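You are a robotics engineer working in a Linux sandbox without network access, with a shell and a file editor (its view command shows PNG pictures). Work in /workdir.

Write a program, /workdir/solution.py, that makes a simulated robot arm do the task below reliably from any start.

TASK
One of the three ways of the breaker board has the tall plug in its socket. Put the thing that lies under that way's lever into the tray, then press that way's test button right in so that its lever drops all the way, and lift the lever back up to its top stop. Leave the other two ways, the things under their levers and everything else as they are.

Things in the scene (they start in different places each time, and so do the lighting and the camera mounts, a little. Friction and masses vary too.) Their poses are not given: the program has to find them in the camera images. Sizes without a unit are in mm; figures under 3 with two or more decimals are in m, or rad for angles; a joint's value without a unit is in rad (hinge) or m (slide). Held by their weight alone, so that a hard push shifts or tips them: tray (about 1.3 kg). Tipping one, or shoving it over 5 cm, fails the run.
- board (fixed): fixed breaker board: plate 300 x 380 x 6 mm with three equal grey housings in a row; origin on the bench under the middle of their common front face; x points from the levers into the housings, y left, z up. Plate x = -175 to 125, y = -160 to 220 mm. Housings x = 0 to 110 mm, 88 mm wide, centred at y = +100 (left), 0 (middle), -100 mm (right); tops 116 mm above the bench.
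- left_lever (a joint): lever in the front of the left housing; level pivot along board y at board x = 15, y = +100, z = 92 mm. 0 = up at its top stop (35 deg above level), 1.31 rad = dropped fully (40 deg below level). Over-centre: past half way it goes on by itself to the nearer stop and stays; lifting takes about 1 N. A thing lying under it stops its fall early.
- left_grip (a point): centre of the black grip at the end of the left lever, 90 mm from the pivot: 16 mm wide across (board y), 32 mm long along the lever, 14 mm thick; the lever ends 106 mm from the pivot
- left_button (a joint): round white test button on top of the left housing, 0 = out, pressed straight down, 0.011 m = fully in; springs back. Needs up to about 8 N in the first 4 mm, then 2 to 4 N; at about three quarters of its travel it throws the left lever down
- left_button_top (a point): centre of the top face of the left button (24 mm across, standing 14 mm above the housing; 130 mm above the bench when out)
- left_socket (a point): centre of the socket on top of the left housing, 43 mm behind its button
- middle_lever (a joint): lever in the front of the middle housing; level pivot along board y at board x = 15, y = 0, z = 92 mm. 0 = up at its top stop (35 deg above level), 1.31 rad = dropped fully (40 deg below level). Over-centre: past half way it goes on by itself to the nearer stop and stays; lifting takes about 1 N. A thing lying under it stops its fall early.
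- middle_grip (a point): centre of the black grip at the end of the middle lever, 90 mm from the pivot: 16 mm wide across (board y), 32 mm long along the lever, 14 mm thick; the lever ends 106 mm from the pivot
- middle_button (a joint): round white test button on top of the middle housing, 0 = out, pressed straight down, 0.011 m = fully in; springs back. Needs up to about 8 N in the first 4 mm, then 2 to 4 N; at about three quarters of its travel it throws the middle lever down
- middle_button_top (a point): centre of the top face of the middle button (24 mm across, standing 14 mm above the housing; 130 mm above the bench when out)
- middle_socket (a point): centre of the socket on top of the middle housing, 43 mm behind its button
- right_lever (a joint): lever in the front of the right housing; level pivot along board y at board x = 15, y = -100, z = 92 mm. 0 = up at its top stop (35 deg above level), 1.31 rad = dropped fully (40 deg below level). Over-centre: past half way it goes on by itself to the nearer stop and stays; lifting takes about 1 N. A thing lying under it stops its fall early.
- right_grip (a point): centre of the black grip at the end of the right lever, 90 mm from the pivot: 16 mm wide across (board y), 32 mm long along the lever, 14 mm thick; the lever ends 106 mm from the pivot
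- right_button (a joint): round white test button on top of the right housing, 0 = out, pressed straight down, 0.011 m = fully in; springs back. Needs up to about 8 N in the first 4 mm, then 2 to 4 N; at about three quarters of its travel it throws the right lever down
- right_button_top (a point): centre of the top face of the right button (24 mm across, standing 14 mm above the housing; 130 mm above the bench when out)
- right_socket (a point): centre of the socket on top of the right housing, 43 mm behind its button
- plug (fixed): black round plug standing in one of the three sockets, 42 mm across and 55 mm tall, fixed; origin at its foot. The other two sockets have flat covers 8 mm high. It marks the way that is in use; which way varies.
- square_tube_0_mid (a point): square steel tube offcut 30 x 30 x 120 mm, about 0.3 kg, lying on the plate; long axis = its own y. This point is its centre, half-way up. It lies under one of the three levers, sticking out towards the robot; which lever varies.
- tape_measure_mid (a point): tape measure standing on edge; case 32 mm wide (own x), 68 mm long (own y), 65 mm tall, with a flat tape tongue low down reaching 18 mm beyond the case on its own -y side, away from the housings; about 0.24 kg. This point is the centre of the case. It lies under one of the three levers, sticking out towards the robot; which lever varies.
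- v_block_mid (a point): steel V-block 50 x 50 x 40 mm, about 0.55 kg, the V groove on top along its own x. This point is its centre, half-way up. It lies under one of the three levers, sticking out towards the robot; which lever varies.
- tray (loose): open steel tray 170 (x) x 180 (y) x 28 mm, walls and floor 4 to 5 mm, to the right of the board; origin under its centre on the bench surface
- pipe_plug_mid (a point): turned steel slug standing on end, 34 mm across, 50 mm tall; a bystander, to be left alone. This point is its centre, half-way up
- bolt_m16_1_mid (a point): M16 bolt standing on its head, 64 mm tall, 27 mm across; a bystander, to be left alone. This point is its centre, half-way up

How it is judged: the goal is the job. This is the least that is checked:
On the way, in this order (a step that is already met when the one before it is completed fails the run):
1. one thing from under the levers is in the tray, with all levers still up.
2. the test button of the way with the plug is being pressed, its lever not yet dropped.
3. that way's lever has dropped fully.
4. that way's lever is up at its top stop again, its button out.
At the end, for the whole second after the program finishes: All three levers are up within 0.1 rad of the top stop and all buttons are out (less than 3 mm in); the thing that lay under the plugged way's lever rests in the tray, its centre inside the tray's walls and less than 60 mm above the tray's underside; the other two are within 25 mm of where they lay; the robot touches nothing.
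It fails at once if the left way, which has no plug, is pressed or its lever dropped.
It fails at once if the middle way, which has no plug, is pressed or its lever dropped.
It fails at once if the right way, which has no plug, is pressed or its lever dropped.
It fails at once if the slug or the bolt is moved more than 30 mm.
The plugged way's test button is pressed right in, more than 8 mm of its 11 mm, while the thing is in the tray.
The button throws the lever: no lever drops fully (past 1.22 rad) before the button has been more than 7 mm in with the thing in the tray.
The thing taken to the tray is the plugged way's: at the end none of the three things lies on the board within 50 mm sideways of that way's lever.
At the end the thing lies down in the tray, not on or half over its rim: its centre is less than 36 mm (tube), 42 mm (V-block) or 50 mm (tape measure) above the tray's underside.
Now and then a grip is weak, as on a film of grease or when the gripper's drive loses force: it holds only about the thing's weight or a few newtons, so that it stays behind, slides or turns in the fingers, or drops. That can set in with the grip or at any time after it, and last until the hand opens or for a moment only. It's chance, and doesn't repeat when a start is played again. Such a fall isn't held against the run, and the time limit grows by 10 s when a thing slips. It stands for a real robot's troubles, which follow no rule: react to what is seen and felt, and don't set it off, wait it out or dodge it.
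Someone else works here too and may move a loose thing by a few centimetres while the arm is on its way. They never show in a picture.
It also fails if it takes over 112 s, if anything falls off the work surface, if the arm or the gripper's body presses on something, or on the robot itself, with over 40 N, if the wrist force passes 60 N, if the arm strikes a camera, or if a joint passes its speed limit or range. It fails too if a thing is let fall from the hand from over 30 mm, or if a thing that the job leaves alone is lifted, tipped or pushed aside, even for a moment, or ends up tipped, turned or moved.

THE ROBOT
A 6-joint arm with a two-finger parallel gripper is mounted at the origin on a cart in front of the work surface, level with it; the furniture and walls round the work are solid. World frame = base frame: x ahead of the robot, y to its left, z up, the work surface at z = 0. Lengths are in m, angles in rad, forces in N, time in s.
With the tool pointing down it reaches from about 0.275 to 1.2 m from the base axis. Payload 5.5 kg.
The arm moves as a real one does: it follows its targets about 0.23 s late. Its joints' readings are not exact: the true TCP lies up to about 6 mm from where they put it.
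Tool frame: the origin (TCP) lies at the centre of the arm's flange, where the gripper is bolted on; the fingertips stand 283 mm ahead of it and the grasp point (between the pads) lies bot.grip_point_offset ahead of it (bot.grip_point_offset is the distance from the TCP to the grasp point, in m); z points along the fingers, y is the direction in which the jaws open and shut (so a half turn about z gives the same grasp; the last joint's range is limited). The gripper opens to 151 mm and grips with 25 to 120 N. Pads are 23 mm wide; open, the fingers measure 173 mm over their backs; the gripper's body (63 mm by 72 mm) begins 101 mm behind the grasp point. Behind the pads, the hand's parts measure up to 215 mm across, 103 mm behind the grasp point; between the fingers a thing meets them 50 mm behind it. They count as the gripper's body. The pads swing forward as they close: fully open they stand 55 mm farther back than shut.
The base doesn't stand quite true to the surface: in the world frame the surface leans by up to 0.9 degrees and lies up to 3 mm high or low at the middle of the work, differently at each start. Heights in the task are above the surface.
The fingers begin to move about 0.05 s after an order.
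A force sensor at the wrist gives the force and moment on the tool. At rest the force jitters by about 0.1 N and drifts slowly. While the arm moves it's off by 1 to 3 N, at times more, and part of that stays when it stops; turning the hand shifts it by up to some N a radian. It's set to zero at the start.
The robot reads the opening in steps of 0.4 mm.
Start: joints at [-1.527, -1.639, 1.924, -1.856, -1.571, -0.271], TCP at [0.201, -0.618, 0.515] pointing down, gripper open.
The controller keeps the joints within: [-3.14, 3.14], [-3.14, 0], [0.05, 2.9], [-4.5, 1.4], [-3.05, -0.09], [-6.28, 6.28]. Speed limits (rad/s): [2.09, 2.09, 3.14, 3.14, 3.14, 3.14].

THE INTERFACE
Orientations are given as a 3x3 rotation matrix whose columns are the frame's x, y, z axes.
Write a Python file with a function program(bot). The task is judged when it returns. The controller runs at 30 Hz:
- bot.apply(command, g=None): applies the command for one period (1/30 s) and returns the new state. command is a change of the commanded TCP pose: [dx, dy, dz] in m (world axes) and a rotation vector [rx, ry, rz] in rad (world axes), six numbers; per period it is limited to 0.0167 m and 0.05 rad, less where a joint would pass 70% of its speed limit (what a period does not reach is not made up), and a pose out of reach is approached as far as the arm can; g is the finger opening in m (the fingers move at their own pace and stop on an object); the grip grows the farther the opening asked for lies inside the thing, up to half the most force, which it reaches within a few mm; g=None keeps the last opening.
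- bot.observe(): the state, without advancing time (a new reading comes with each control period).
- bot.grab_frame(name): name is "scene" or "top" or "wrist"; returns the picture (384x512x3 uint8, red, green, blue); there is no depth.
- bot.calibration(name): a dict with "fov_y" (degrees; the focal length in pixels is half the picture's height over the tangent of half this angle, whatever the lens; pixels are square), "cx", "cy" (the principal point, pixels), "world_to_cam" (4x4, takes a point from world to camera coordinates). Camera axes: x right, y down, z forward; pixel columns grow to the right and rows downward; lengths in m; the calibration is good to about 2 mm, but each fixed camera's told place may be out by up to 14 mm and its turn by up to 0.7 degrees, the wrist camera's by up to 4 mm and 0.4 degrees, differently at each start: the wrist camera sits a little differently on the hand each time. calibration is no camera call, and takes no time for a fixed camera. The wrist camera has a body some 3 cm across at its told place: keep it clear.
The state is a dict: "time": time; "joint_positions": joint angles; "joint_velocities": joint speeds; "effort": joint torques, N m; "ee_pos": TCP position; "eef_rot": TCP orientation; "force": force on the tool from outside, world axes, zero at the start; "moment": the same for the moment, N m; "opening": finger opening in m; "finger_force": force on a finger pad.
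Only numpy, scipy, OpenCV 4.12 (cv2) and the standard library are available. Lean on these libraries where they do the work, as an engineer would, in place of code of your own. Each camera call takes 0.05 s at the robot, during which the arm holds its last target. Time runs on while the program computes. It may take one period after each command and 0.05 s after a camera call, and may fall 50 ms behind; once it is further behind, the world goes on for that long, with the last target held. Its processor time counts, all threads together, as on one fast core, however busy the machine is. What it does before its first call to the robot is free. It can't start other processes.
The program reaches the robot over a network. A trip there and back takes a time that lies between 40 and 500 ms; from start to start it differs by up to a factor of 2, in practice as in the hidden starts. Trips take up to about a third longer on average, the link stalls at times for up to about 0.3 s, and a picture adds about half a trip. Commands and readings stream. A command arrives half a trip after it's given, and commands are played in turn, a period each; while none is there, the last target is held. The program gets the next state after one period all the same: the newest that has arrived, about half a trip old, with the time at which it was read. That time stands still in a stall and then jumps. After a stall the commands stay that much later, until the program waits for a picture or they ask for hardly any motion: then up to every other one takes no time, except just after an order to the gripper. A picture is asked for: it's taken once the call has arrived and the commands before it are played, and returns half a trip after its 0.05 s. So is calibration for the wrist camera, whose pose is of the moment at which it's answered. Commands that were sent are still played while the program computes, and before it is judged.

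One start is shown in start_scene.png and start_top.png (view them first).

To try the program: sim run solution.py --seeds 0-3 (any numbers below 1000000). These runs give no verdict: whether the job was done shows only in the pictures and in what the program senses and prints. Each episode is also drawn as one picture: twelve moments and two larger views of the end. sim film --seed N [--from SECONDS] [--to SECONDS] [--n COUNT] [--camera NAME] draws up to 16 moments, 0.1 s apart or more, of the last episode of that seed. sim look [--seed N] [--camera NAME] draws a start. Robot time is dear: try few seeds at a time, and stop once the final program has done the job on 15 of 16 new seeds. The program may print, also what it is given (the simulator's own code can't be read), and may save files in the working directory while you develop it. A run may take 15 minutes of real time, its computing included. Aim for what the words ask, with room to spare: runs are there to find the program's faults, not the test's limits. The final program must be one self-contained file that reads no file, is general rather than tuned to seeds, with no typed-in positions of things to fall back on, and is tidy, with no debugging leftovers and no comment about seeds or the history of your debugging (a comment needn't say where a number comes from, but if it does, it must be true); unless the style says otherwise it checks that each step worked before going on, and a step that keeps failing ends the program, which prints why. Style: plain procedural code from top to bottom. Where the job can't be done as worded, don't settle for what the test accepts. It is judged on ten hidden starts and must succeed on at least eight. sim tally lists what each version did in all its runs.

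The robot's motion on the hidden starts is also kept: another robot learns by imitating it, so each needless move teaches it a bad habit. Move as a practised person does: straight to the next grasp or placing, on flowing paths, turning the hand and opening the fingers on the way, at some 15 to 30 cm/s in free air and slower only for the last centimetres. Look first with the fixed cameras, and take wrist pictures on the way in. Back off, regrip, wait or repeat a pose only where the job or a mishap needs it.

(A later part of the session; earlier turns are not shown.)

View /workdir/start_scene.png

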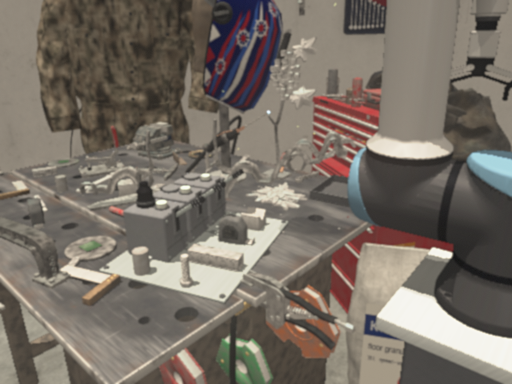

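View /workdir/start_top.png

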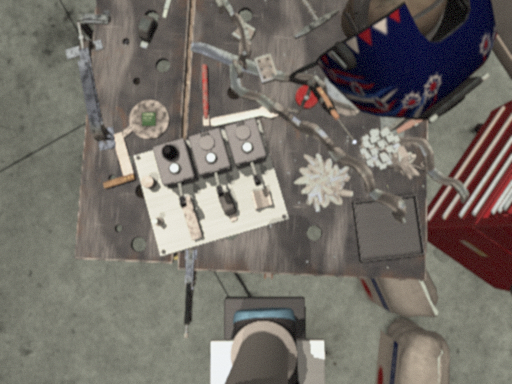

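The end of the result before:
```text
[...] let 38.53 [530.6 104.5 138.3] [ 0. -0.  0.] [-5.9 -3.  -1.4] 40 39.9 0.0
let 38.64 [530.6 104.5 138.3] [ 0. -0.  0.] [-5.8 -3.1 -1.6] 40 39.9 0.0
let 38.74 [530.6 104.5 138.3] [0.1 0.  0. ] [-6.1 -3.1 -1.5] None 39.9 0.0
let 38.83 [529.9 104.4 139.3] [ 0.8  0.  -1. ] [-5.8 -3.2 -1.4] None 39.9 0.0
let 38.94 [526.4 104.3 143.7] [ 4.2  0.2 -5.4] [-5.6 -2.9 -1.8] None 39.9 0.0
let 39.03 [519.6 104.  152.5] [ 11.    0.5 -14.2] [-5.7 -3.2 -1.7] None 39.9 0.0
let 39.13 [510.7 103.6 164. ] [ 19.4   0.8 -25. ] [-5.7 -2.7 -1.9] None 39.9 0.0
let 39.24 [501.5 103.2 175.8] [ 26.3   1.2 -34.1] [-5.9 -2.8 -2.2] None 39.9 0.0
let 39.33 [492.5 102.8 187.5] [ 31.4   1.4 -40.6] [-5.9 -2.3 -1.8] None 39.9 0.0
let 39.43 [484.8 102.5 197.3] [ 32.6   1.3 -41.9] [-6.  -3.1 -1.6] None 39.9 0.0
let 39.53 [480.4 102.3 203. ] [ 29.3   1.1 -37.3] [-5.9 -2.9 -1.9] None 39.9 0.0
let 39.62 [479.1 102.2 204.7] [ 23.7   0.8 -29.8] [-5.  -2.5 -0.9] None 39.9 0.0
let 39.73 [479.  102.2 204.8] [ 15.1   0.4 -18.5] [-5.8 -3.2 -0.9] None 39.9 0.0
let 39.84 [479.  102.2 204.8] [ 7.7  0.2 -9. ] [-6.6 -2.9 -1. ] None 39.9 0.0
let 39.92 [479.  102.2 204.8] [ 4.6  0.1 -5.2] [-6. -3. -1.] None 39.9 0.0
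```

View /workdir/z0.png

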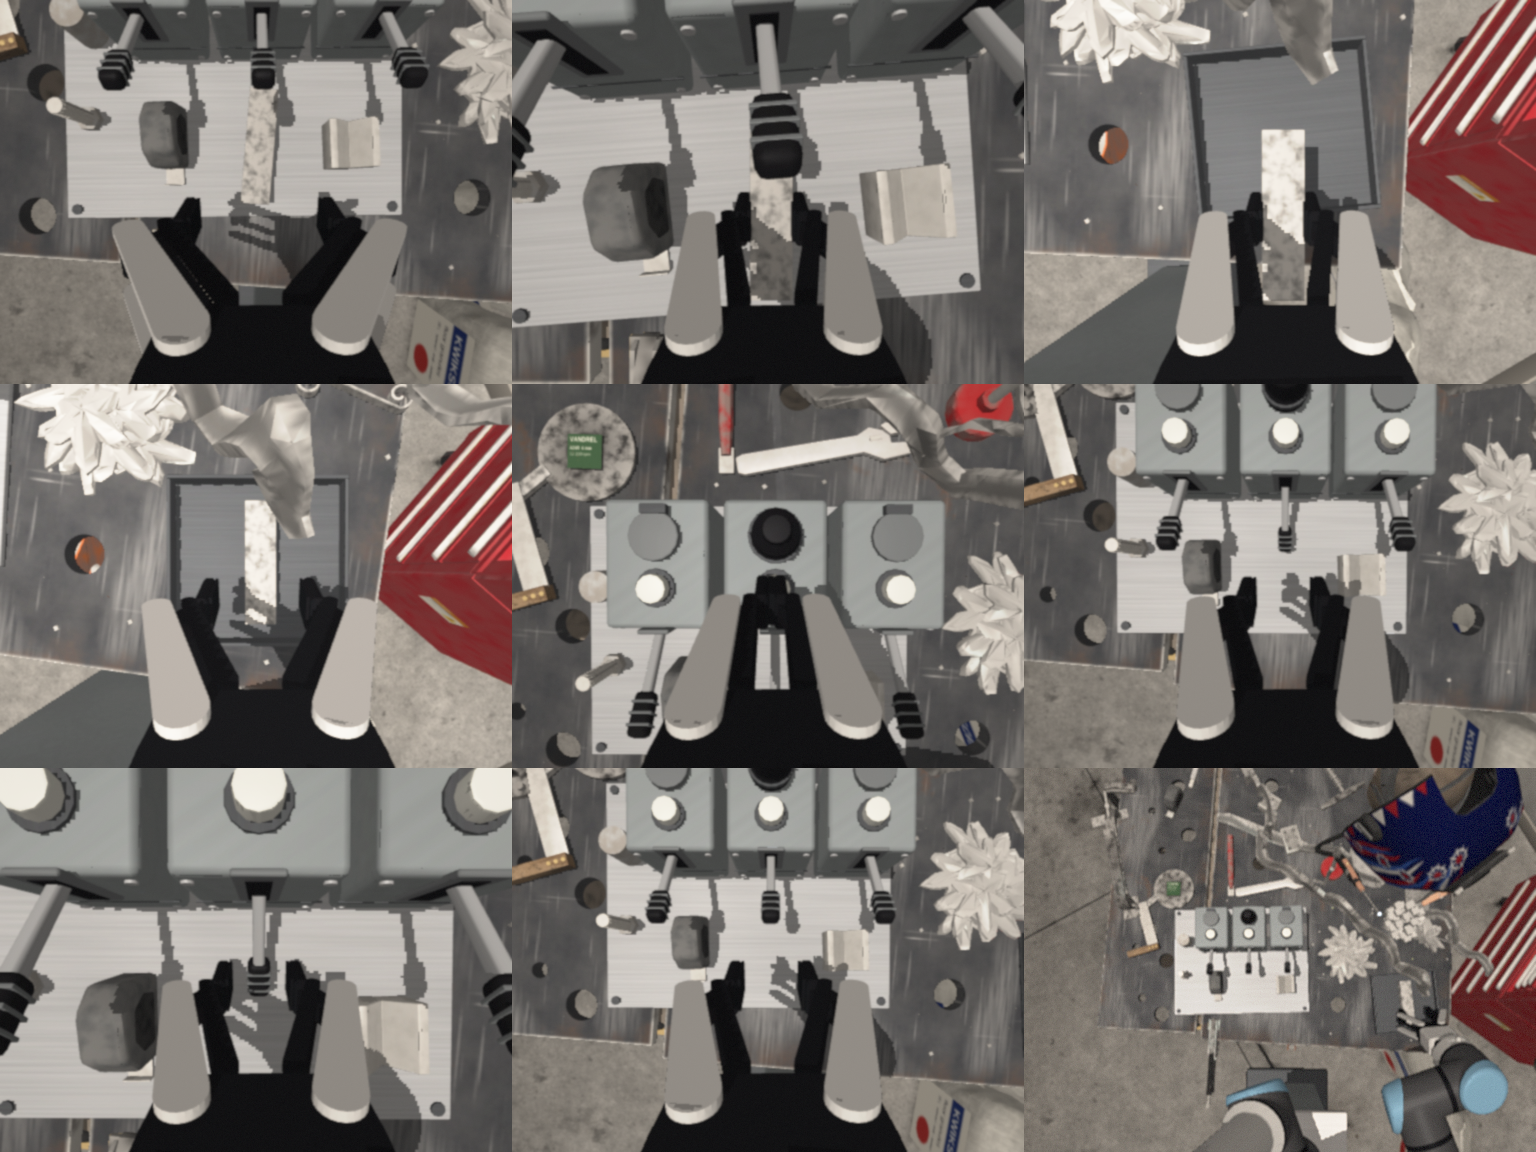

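```bash
cd /workdir; cat > t2.py <<'E'
from t1 import *
import glob
np.set_printoptions(suppress=True,linewidth=170,precision=2)
def fingers(w,tip,xf=.0115,xb=-.0115):
    rows=[]
    for s in (-1,1):
        y=s*w/2
        rows+=[edge((xf-.002,y,tip),(xb+.002,y,tip),spacing=.0015),edge((xf,y+s*.001,tip),(xf,y+s*.006,tip),spacing=.001),edge((xb,y,tip-.004),(xb,y,tip-.024),spacing=.002)]
    return np.vstack(rows)
L=[]
for f in sorted(glob.glob('d/[ef]0*.pkl')):
    d=pickle.load(open(f,'rb'))
    for p in d['pics']:
        w=p['s']['opening']
        if w<.07: continue
        T=np.eye(4);T[:3,:3]=p['s']['eef_rot'];T[:3,3]=p['s']['ee_pos']
        tip=.283-(.08-np.sqrt(.08**2-w*w/4))
        v=make_view(p['im'],p['c'],p['c']['world_to_cam'],.03);M=fingers(w,0);T0=T@frame(z=tip)
        s,F=search(v,M,T0,.006,0,.002,.001,1);F=refine(v,M,F,np.array([.004,.004,.004,1e-4,1e-4,1e-4]))
        print(f,p['name'],w,round(s,2),round(score(v,M,F),2),(np.linalg.inv(T0)@F)[:3,3]*1000)
        if p['name']=='look':
            im=cv2.resize(p['im'],None,fx=5,fy=5,interpolation=cv2.INTER_CUBIC);draw(im,v,M,F,(255,0,0),5);L.append(im[930:1330,800:1800])
cv2.imwrite('z0.png',np.vstack([np.hstack(L[i*2:i*2+2]) for i in range(3)])[...,::-1])
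from v0 import find_board
L=[]
for k in range(16):
    d=pickle.load(open('d/s%03d.pkl'%k,'rb'));c=d['top_c'];_,x,y,yaw=find_board(d['top'],c);t0=time.process_time()
    v=make_view(d['top'],c,c['world_to_cam'],.015);M=np.vstack([BOARD]+[lever_model(y,UP) for y in WAY_Y])
    B=refine(v,M,frame(x,y,0,yaw),np.array([.01,.01,.002,.004,.004,.03]))
    s,Tr=search(v,TRAY,frame(x-.1,y-.45),.18,.78,.006,.06,6)
    S=[[search(v,SHAPE[m],B@frame(-.095,y,PLATE_Z+SIZE[m][2]/2),.024,.15,.004) for m in SIZE] for y in WAY_Y]
    sc=np.array([[a[0] for a in r] for r in S]);im=cv2.resize(d['top'],None,fx=3,fy=3,interpolation=cv2.INTER_CUBIC);draw(im,v,TRAY,Tr,(0,255,0))
    import itertools
    ps=sorted([sum(sc[i,p[i]] for i in range(3)) for p in itertools.permutations(range(3))])[::-1]
    o=[]
    for i,j in zip(*linear_sum_assignment(-sc)):
        draw(im,v,SHAPE[list(SIZE)[j]],S[i][j][1],(255,0,0));o.append((list(SIZE)[j][:4],((np.linalg.inv(B)@S[i][j][1])[:2,3]*1000).round().tolist()))
    print(k,round(score(v,M,B),2),round(s,2),Tr[:2,3]*1000,round(np.degrees(yaw_of(Tr))),np.array(ps[:2]),o,round(time.process_time()-t0,2))
    L.append(im[400:850,380:1330])
cv2.imwrite('z1.png',np.vstack([np.hstack(L[i*2:i*2+2]) for i in range(4,8)])[...,::-1])
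E
python3 t2.py
```

View /workdir/z0.png

View /workdir/z1.png

```text
Traceback (most recent call last):
  File "/workdir/t2.py", line 19, in <module>
    s,F=search(v,M,T0,.006,0,.002,.001,1);F=refine(v,M,F,np.array([.004,.004,.004,1e-4,1e-4,1e-4]))
        ~~~~~~^^^^^^^^^^^^^^^^^^^^^^^^^^^
  File "/workdir/vis.py", line 161, in search
    shifts, scores = scan(view, blurred, model, T, reach, step, turns)
                     ~~~~^^^^^^^^^^^^^^^^^^^^^^^^^^^^^^^^^^^^^^^^^^^^^
  File "/workdir/vis.py", line 152, in scan
    scores.append(match(field, cv2.merge([u / w, v / w]), normals).mean(1))
                               ~~~~~~~~~^^^^^^^^^^^^^^^^
cv2.error: OpenCV(4.12.0) /io/opencv/modules/core/src/merge.dispatch.cpp:121: error: (-215:Assertion failed) !mv[0].empty() in function 'merge'
```

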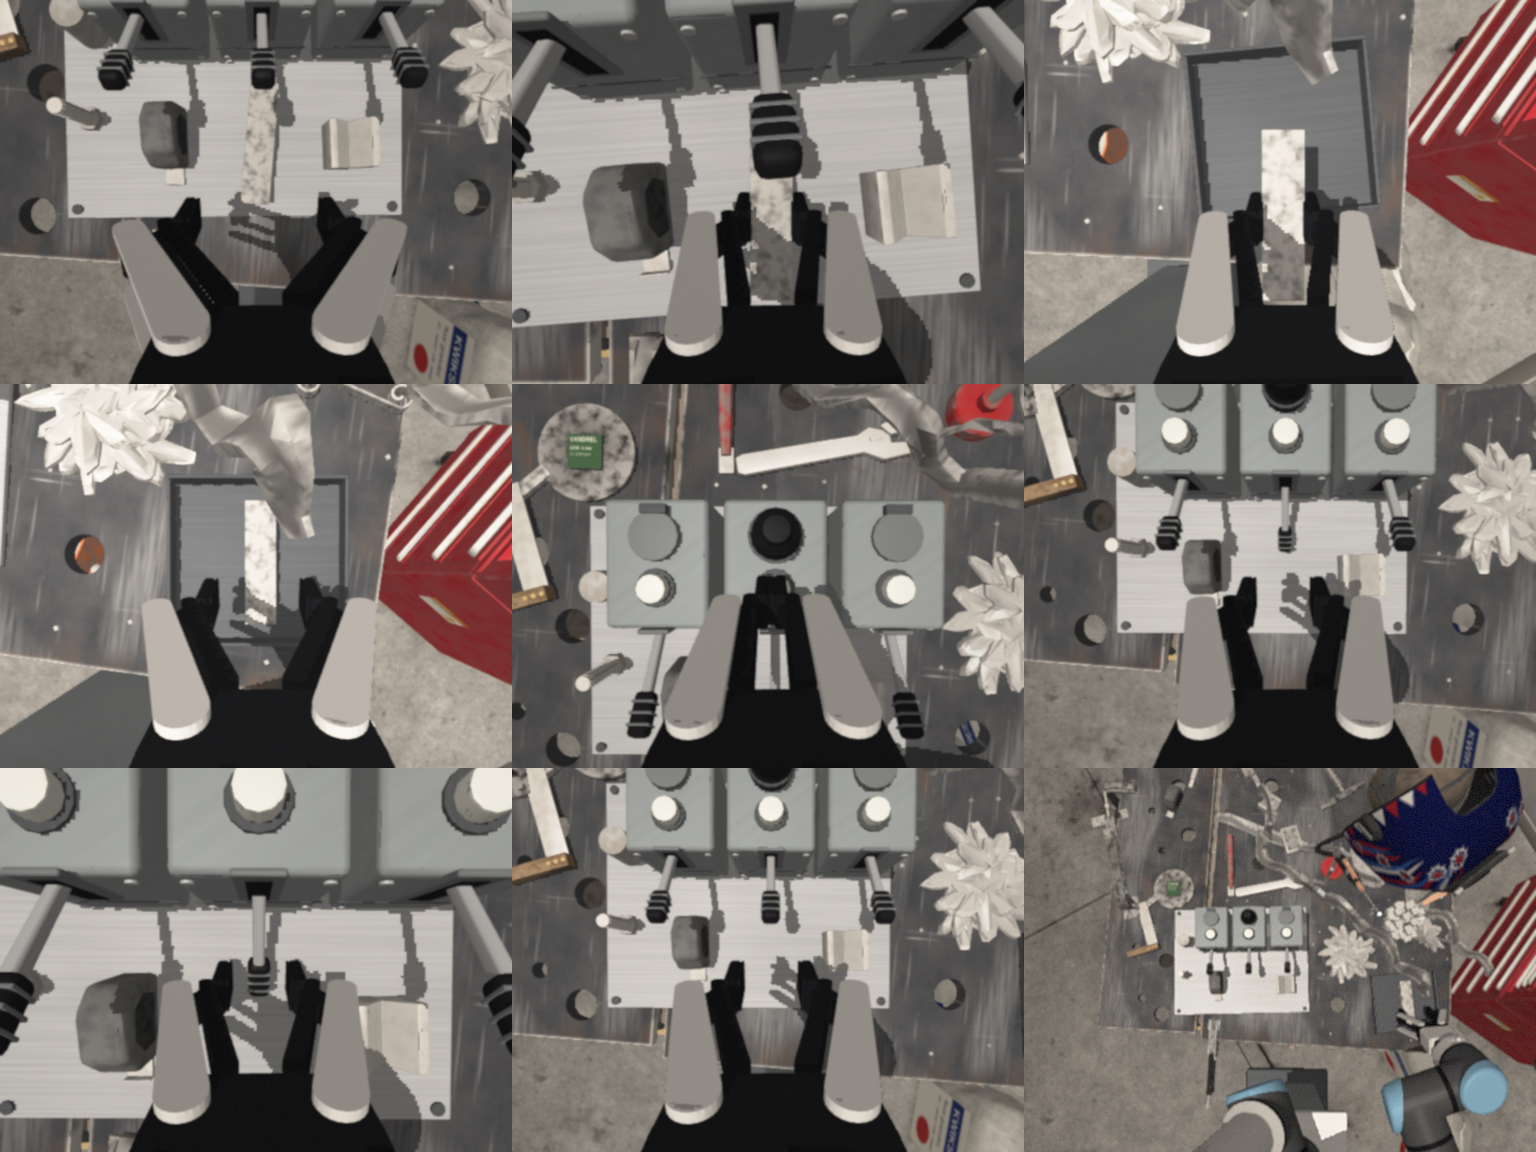

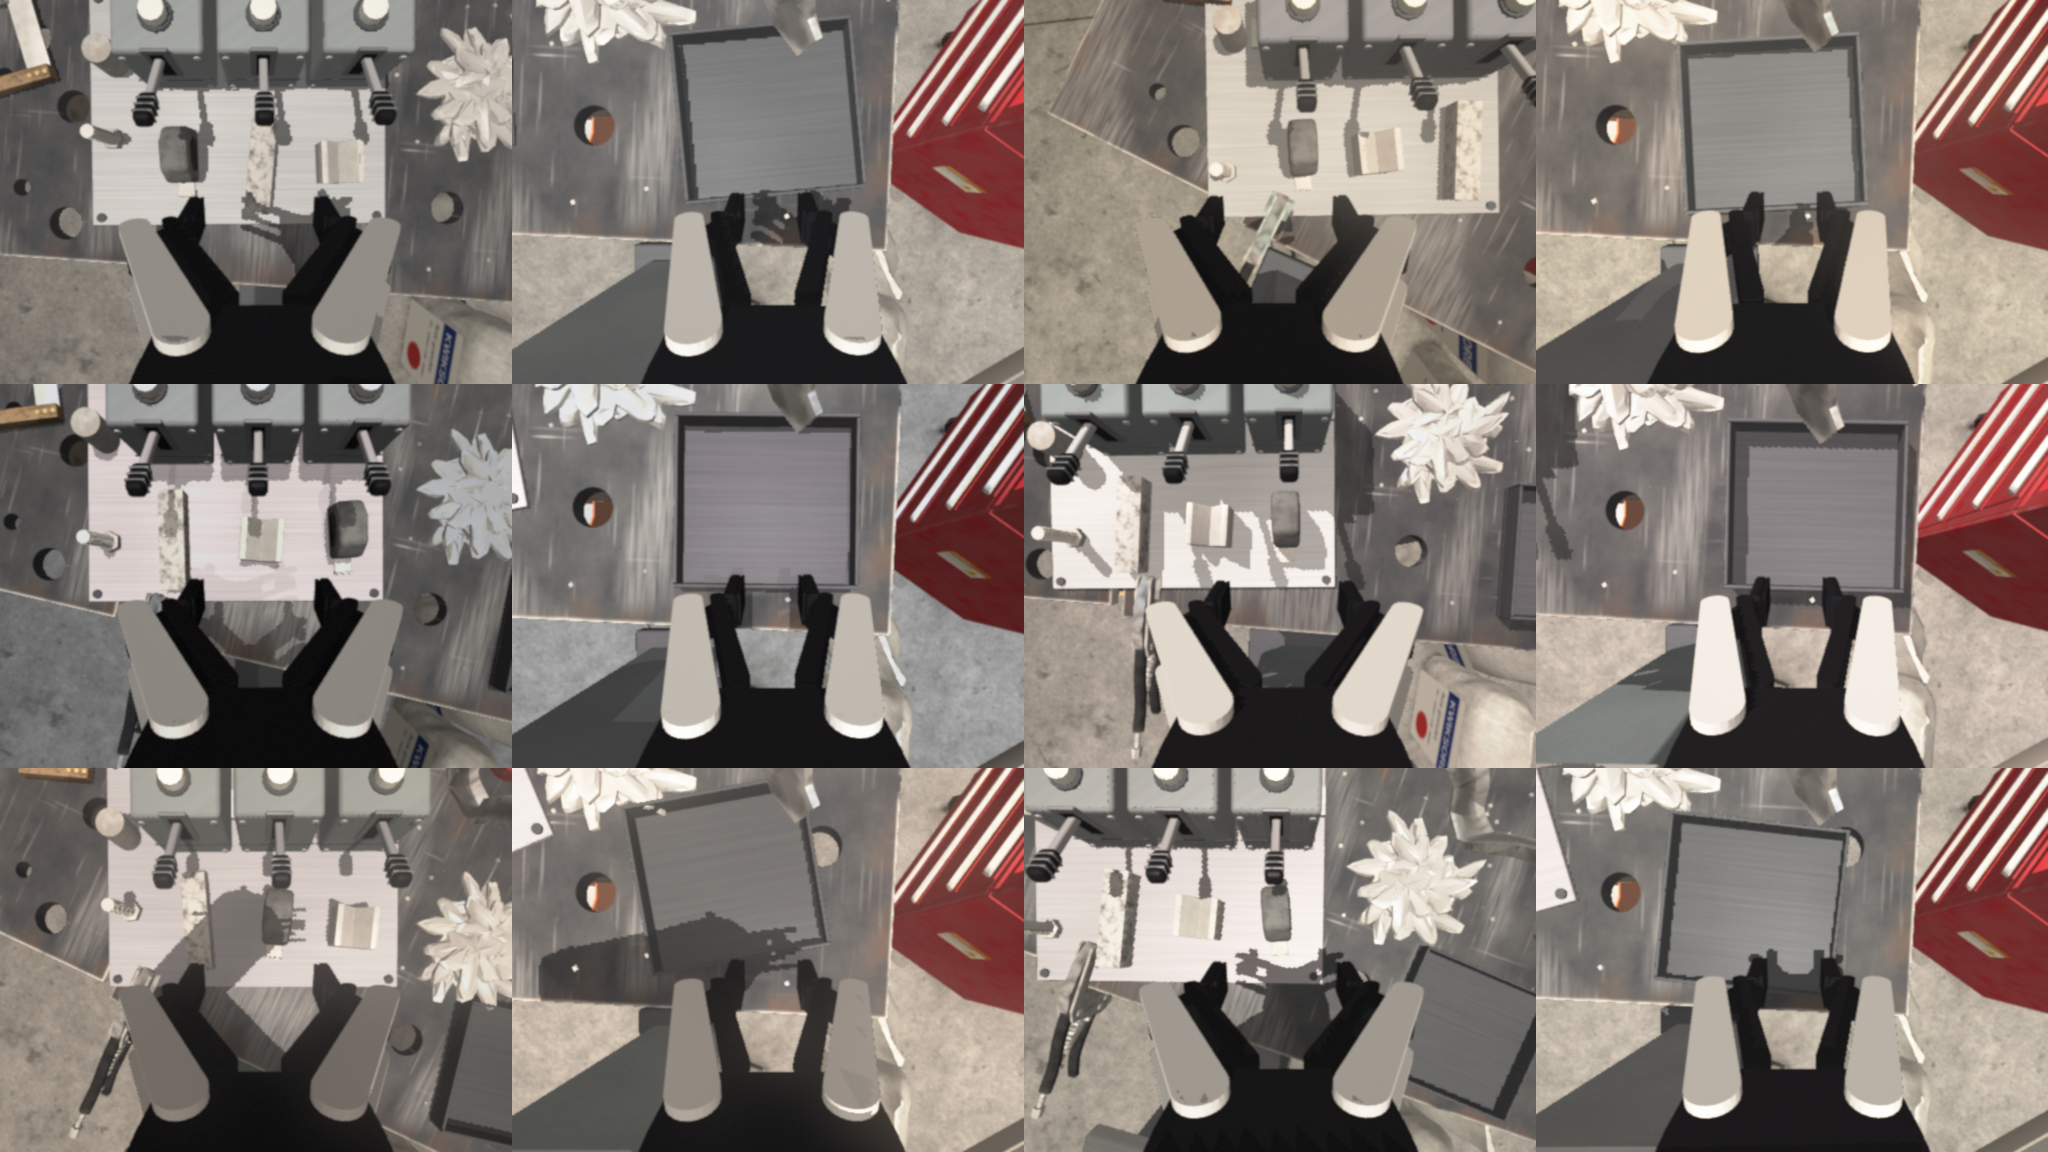

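```bash
cd /workdir; sed -i 's/def edge(a, b, n1=(0, 0, 1), n2=(0, 0, 1)/def edge(a, b, n1=(0, 0, 1), n2=(0, 0, -1)/' vis.py; python3 t2.py
```

View /workdir/z0.png

View /workdir/z1.png

```text
d/e000.pkl tray0 0.0798 0.5 0.8 [ 0.22  0.47 -4.99]
d/e000.pkl tray1 0.0798 0.55 0.76 [ 0.13  0.3  -4.22]
d/e000.pkl look 0.0798 0.5 0.81 [ 0.18  0.33 -5.25]
d/e000.pkl pre 0.0798 0.5 0.82 [ 0.42  0.43 -5.47]
d/e001.pkl tray0 0.0798 0.6 0.81 [ 0.62 -3.26 -3.62]
d/e001.pkl tray1 0.0798 0.6 0.76 [ 0.46 -3.25 -3.37]
d/e001.pkl look 0.0798 0.56 0.83 [ 0.82 -3.33 -4.42]
d/e001.pkl pre 0.0798 0.58 0.83 [ 0.74 -3.17 -4.2 ]
d/e002.pkl tray0 0.0798 0.46 0.79 [ 2.46  0.38 -6.65]
d/e002.pkl tray1 0.0798 0.48 0.82 [ 2.55  0.65 -6.61]
d/e002.pkl look 0.0798 0.45 0.82 [ 2.37  0.68 -7.28]
d/e002.pkl pre 0.0798 0.44 0.82 [ 2.45  0.69 -7.36]
d/e003.pkl tray0 0.0798 0.65 0.83 [-0.65  1.22 -3.2 ]
d/e003.pkl tray1 0.0798 0.71 0.79 [-0.29  1.05 -2.05]
d/e003.pkl look 0.0798 0.69 0.84 [-0.89  1.14 -2.78]
d/e003.pkl pre 0.0798 0.59 0.79 [-0.76  1.16 -3.33]
d/e004.pkl tray0 0.0798 0.64 0.83 [ 0.73  0.33 -3.38]
d/e004.pkl tray1 0.0798 0.65 0.81 [ 0.69  0.3  -3.17]
d/e004.pkl look 0.0798 0.67 0.84 [ 0.5   0.39 -3.22]
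d/e004.pkl pre 0.0798 0.64 0.84 [ 0.75  0.4  -3.51]
d/e005.pkl tray0 0.0798 0.5 0.81 [ 2.78 -0.47 -5.34]
d/e005.pkl tray1 0.0798 0.49 0.78 [ 2.77 -0.56 -5.02]
d/e005.pkl look 0.0798 0.49 0.79 [ 2.69 -0.58 -5.54]
d/e005.pkl pre 0.0798 0.52 0.72 [ 2.49 -0.69 -4.49]
d/f000.pkl look 0.084987 0.53 0.82 [ 0.05  0.06 -4.33]
0 0.66 0.37 [ 464.18 -321.49] 5 [1.48 1.35] [('tape', [-83.0, 99.0]), ('tube', [-97.0, 4.0]), ('V-bl', [-98.0, -93.0])] 0.25
1 0.59 0.42 [ 434.9  -278.32] 3 [1.18 1.  ] [('tape', [-89.0, 99.0]), ('V-bl', [-99.0, 5.0]), ('tube', [-91.0, -93.0])] 0.28
2 0.61 0.4 [ 459.7 -295.6] 7 [1.35 1.19] [('tape', [-83.0, 100.0]), ('V-bl', [-96.0, 6.0]), ('tube', [-94.0, -101.0])] 0.28
3 0.62 0.4 [ 446.98 -310.36] -7 [1.4  1.19] [('tube', [-94.0, 105.0]), ('V-bl', [-92.0, -1.0]), ('tape', [-85.0, -99.0])] 0.28
4 0.59 0.38 [ 447.67 -272.69] -6 [1.33 1.1 ] [('tube', [-94.0, 95.0]), ('V-bl', [-95.0, -3.0]), ('tape', [-87.0, -100.0])] 0.29
5 0.62 0.42 [ 458. -346.] -2 [1.35 1.22] [('tape', [-83.0, 103.0]), ('tube', [-98.0, 1.0]), ('V-bl', [-93.0, -104.0])] 0.28
6 0.6 0.44 [ 451.5 -329. ] -1 [1.28 1.05] [('tube', [-104.0, 104.0]), ('V-bl', [-104.0, -2.0]), ('tape', [-88.0, -104.0])] 0.28
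7 0.57 0.37 [ 456.27 -348.49] 5 [1.32 1.06] [('tube', [-97.0, 107.0]), ('V-bl', [-97.0, -11.0]), ('tape', [-85.0, -95.0])] 0.26
8 0.61 0.42 [ 448.43 -348.81] -9 [1.33 1.22] [('tape', [-83.0, 101.0]), ('tube', [-100.0, -5.0]), ('V-bl', [-99.0, -100.0])] 0.27
9 0.6 0.43 [ 463.7 -301.6] 7 [1.24 1.15] [('tape', [-85.0, 97.0]), ('tube', [-102.0, 4.0]), ('V-bl', [-89.0, -99.0])] 0.26
10 0.64 0.35 [ 448.47 -280.54] -6 [1.21 1.18] [('tube', [-115.0, 106.0]), ('tape', [-87.0, 7.0]), ('V-bl', [-98.0, -99.0])] 0.28
11 0.62 0.46 [ 427.28 -357.33] -2 [1.41 1.14] [('tube', [-92.0, 99.0]), ('V-bl', [-95.0, 1.0]), ('tape', [-89.0, -97.0])] 0.27
12 0.64 0.38 [ 459.46 -290.47] -7 [1.53 1.2 ] [('tube', [-91.0, 97.0]), ('V-bl', [-92.0, 2.0]), ('tape', [-79.0, -99.0])] 0.28
13 0.62 0.41 [ 470.  -291.5] 0 [1.45 1.2 ] [('V-bl', [-95.0, 101.0]), ('tube', [-99.0, -2.0]), ('tape', [-89.0, -98.0])] 0.27
14 0.59 0.38 [ 463.48 -267.73] 10 [1.36 1.07] [('tube', [-81.0, 94.0]), ('tape', [-84.0, -3.0]), ('V-bl', [-100.0, -97.0])] 0.27
15 0.64 0.4 [ 460.76 -327.78] -2 [1.43 1.26] [('tape', [-85.0, 108.0]), ('tube', [-98.0, 3.0]), ('V-bl', [-98.0, -100.0])] 0.25
```

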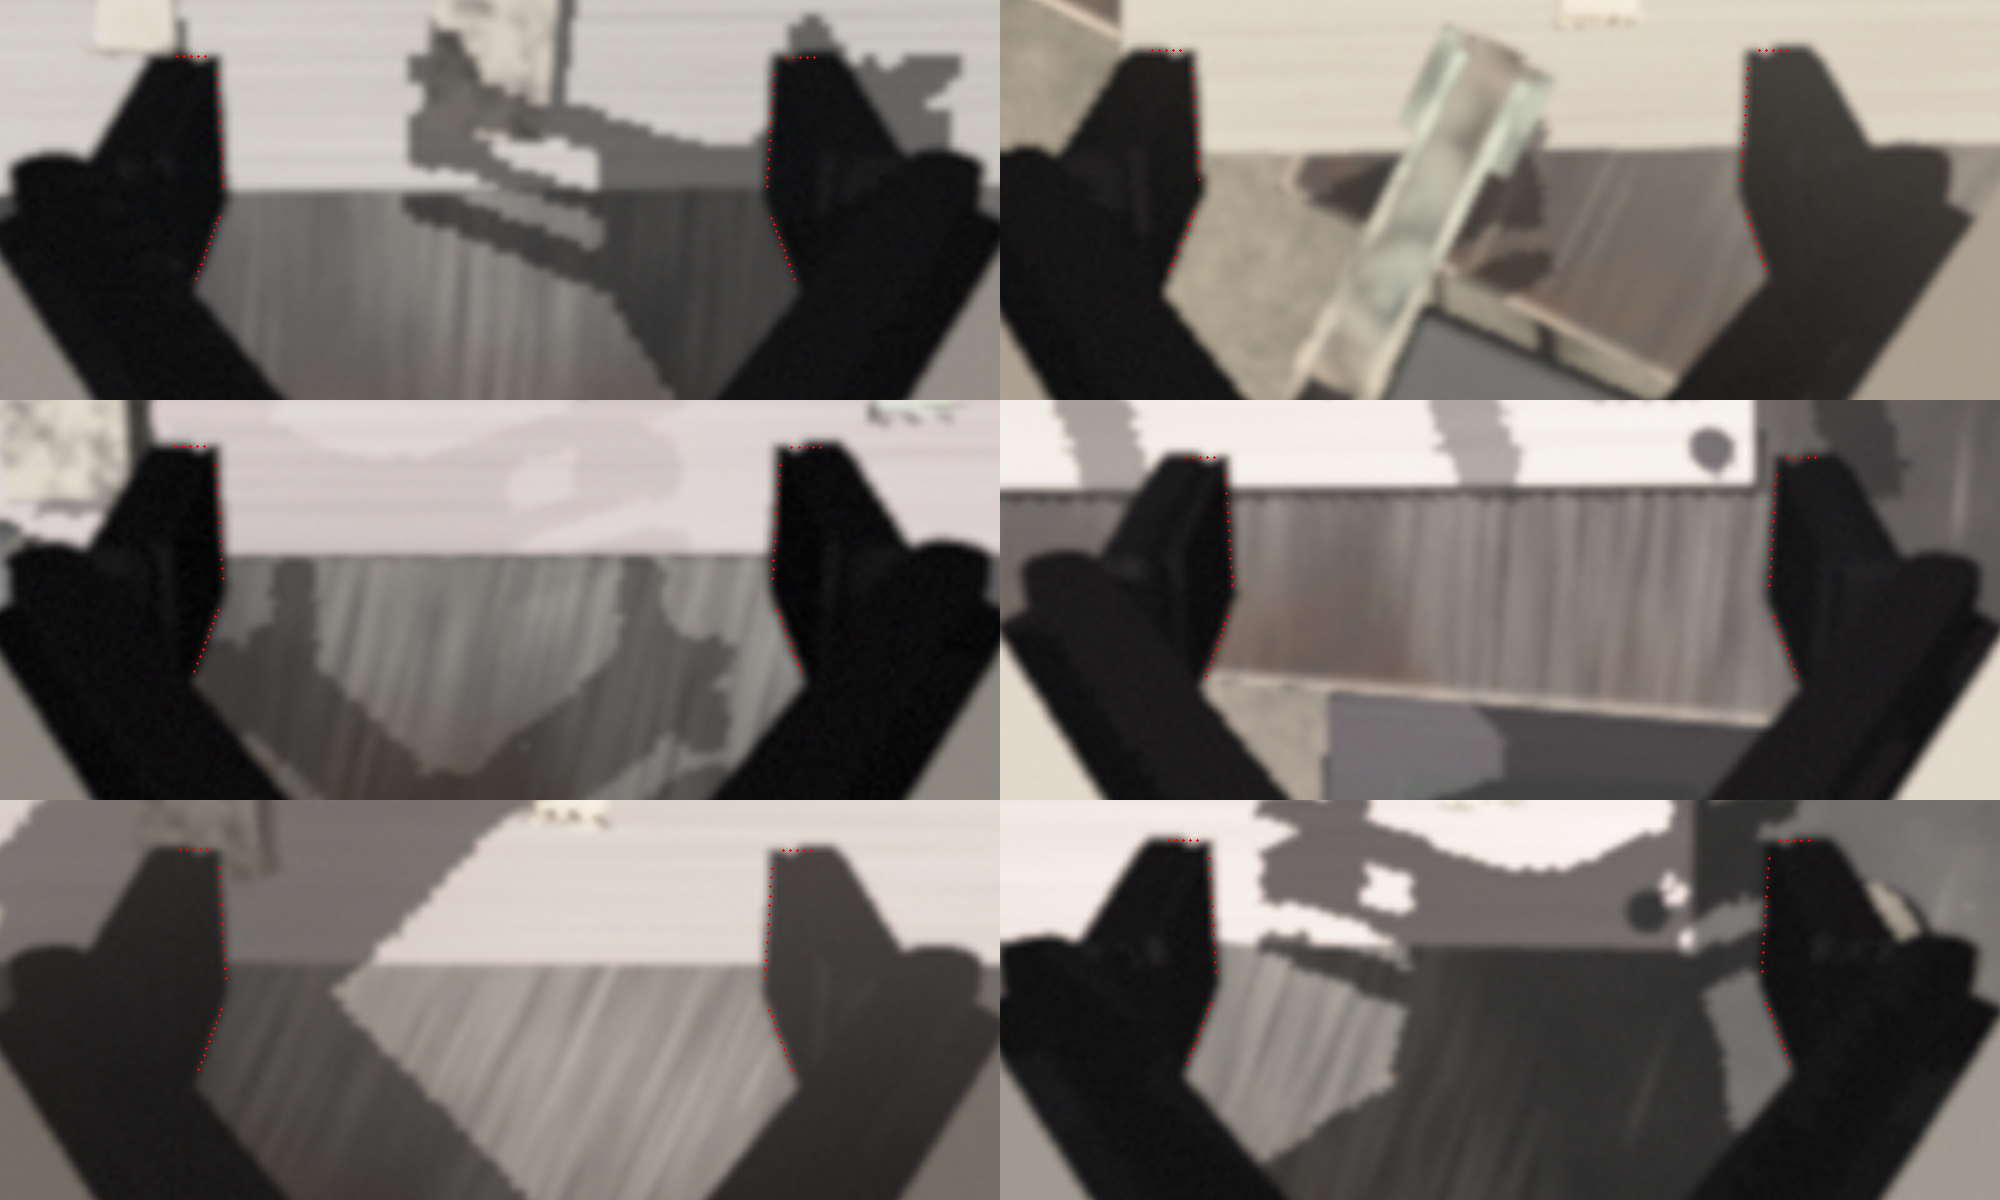

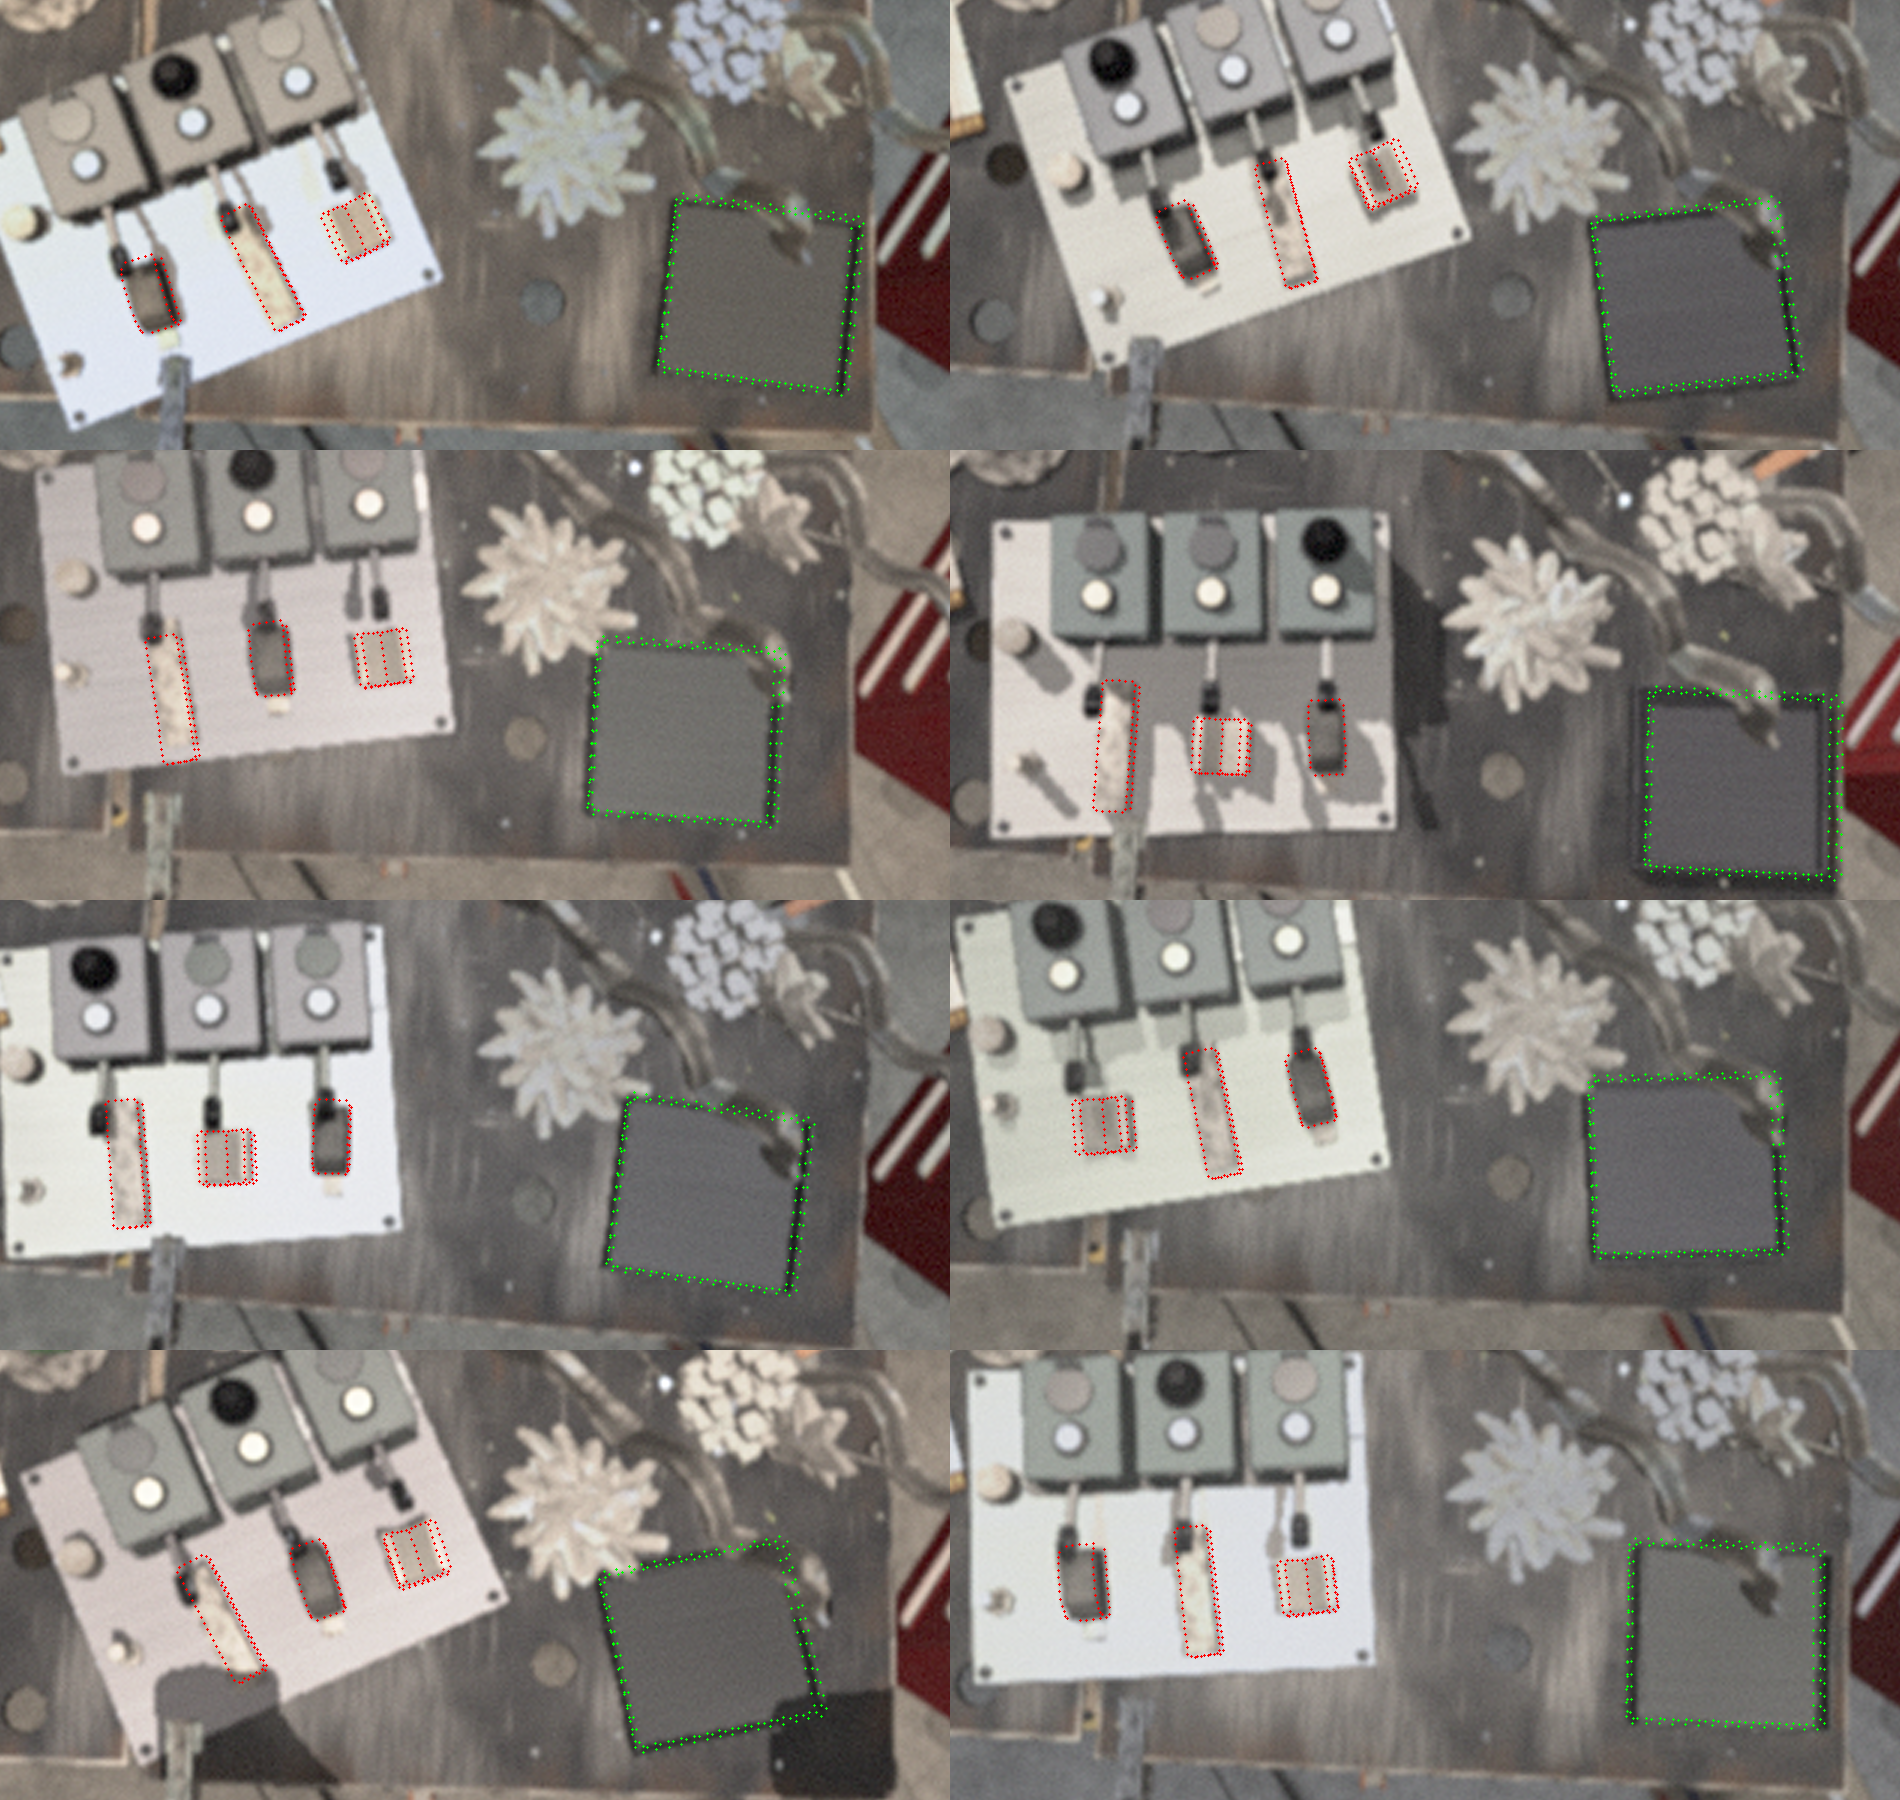

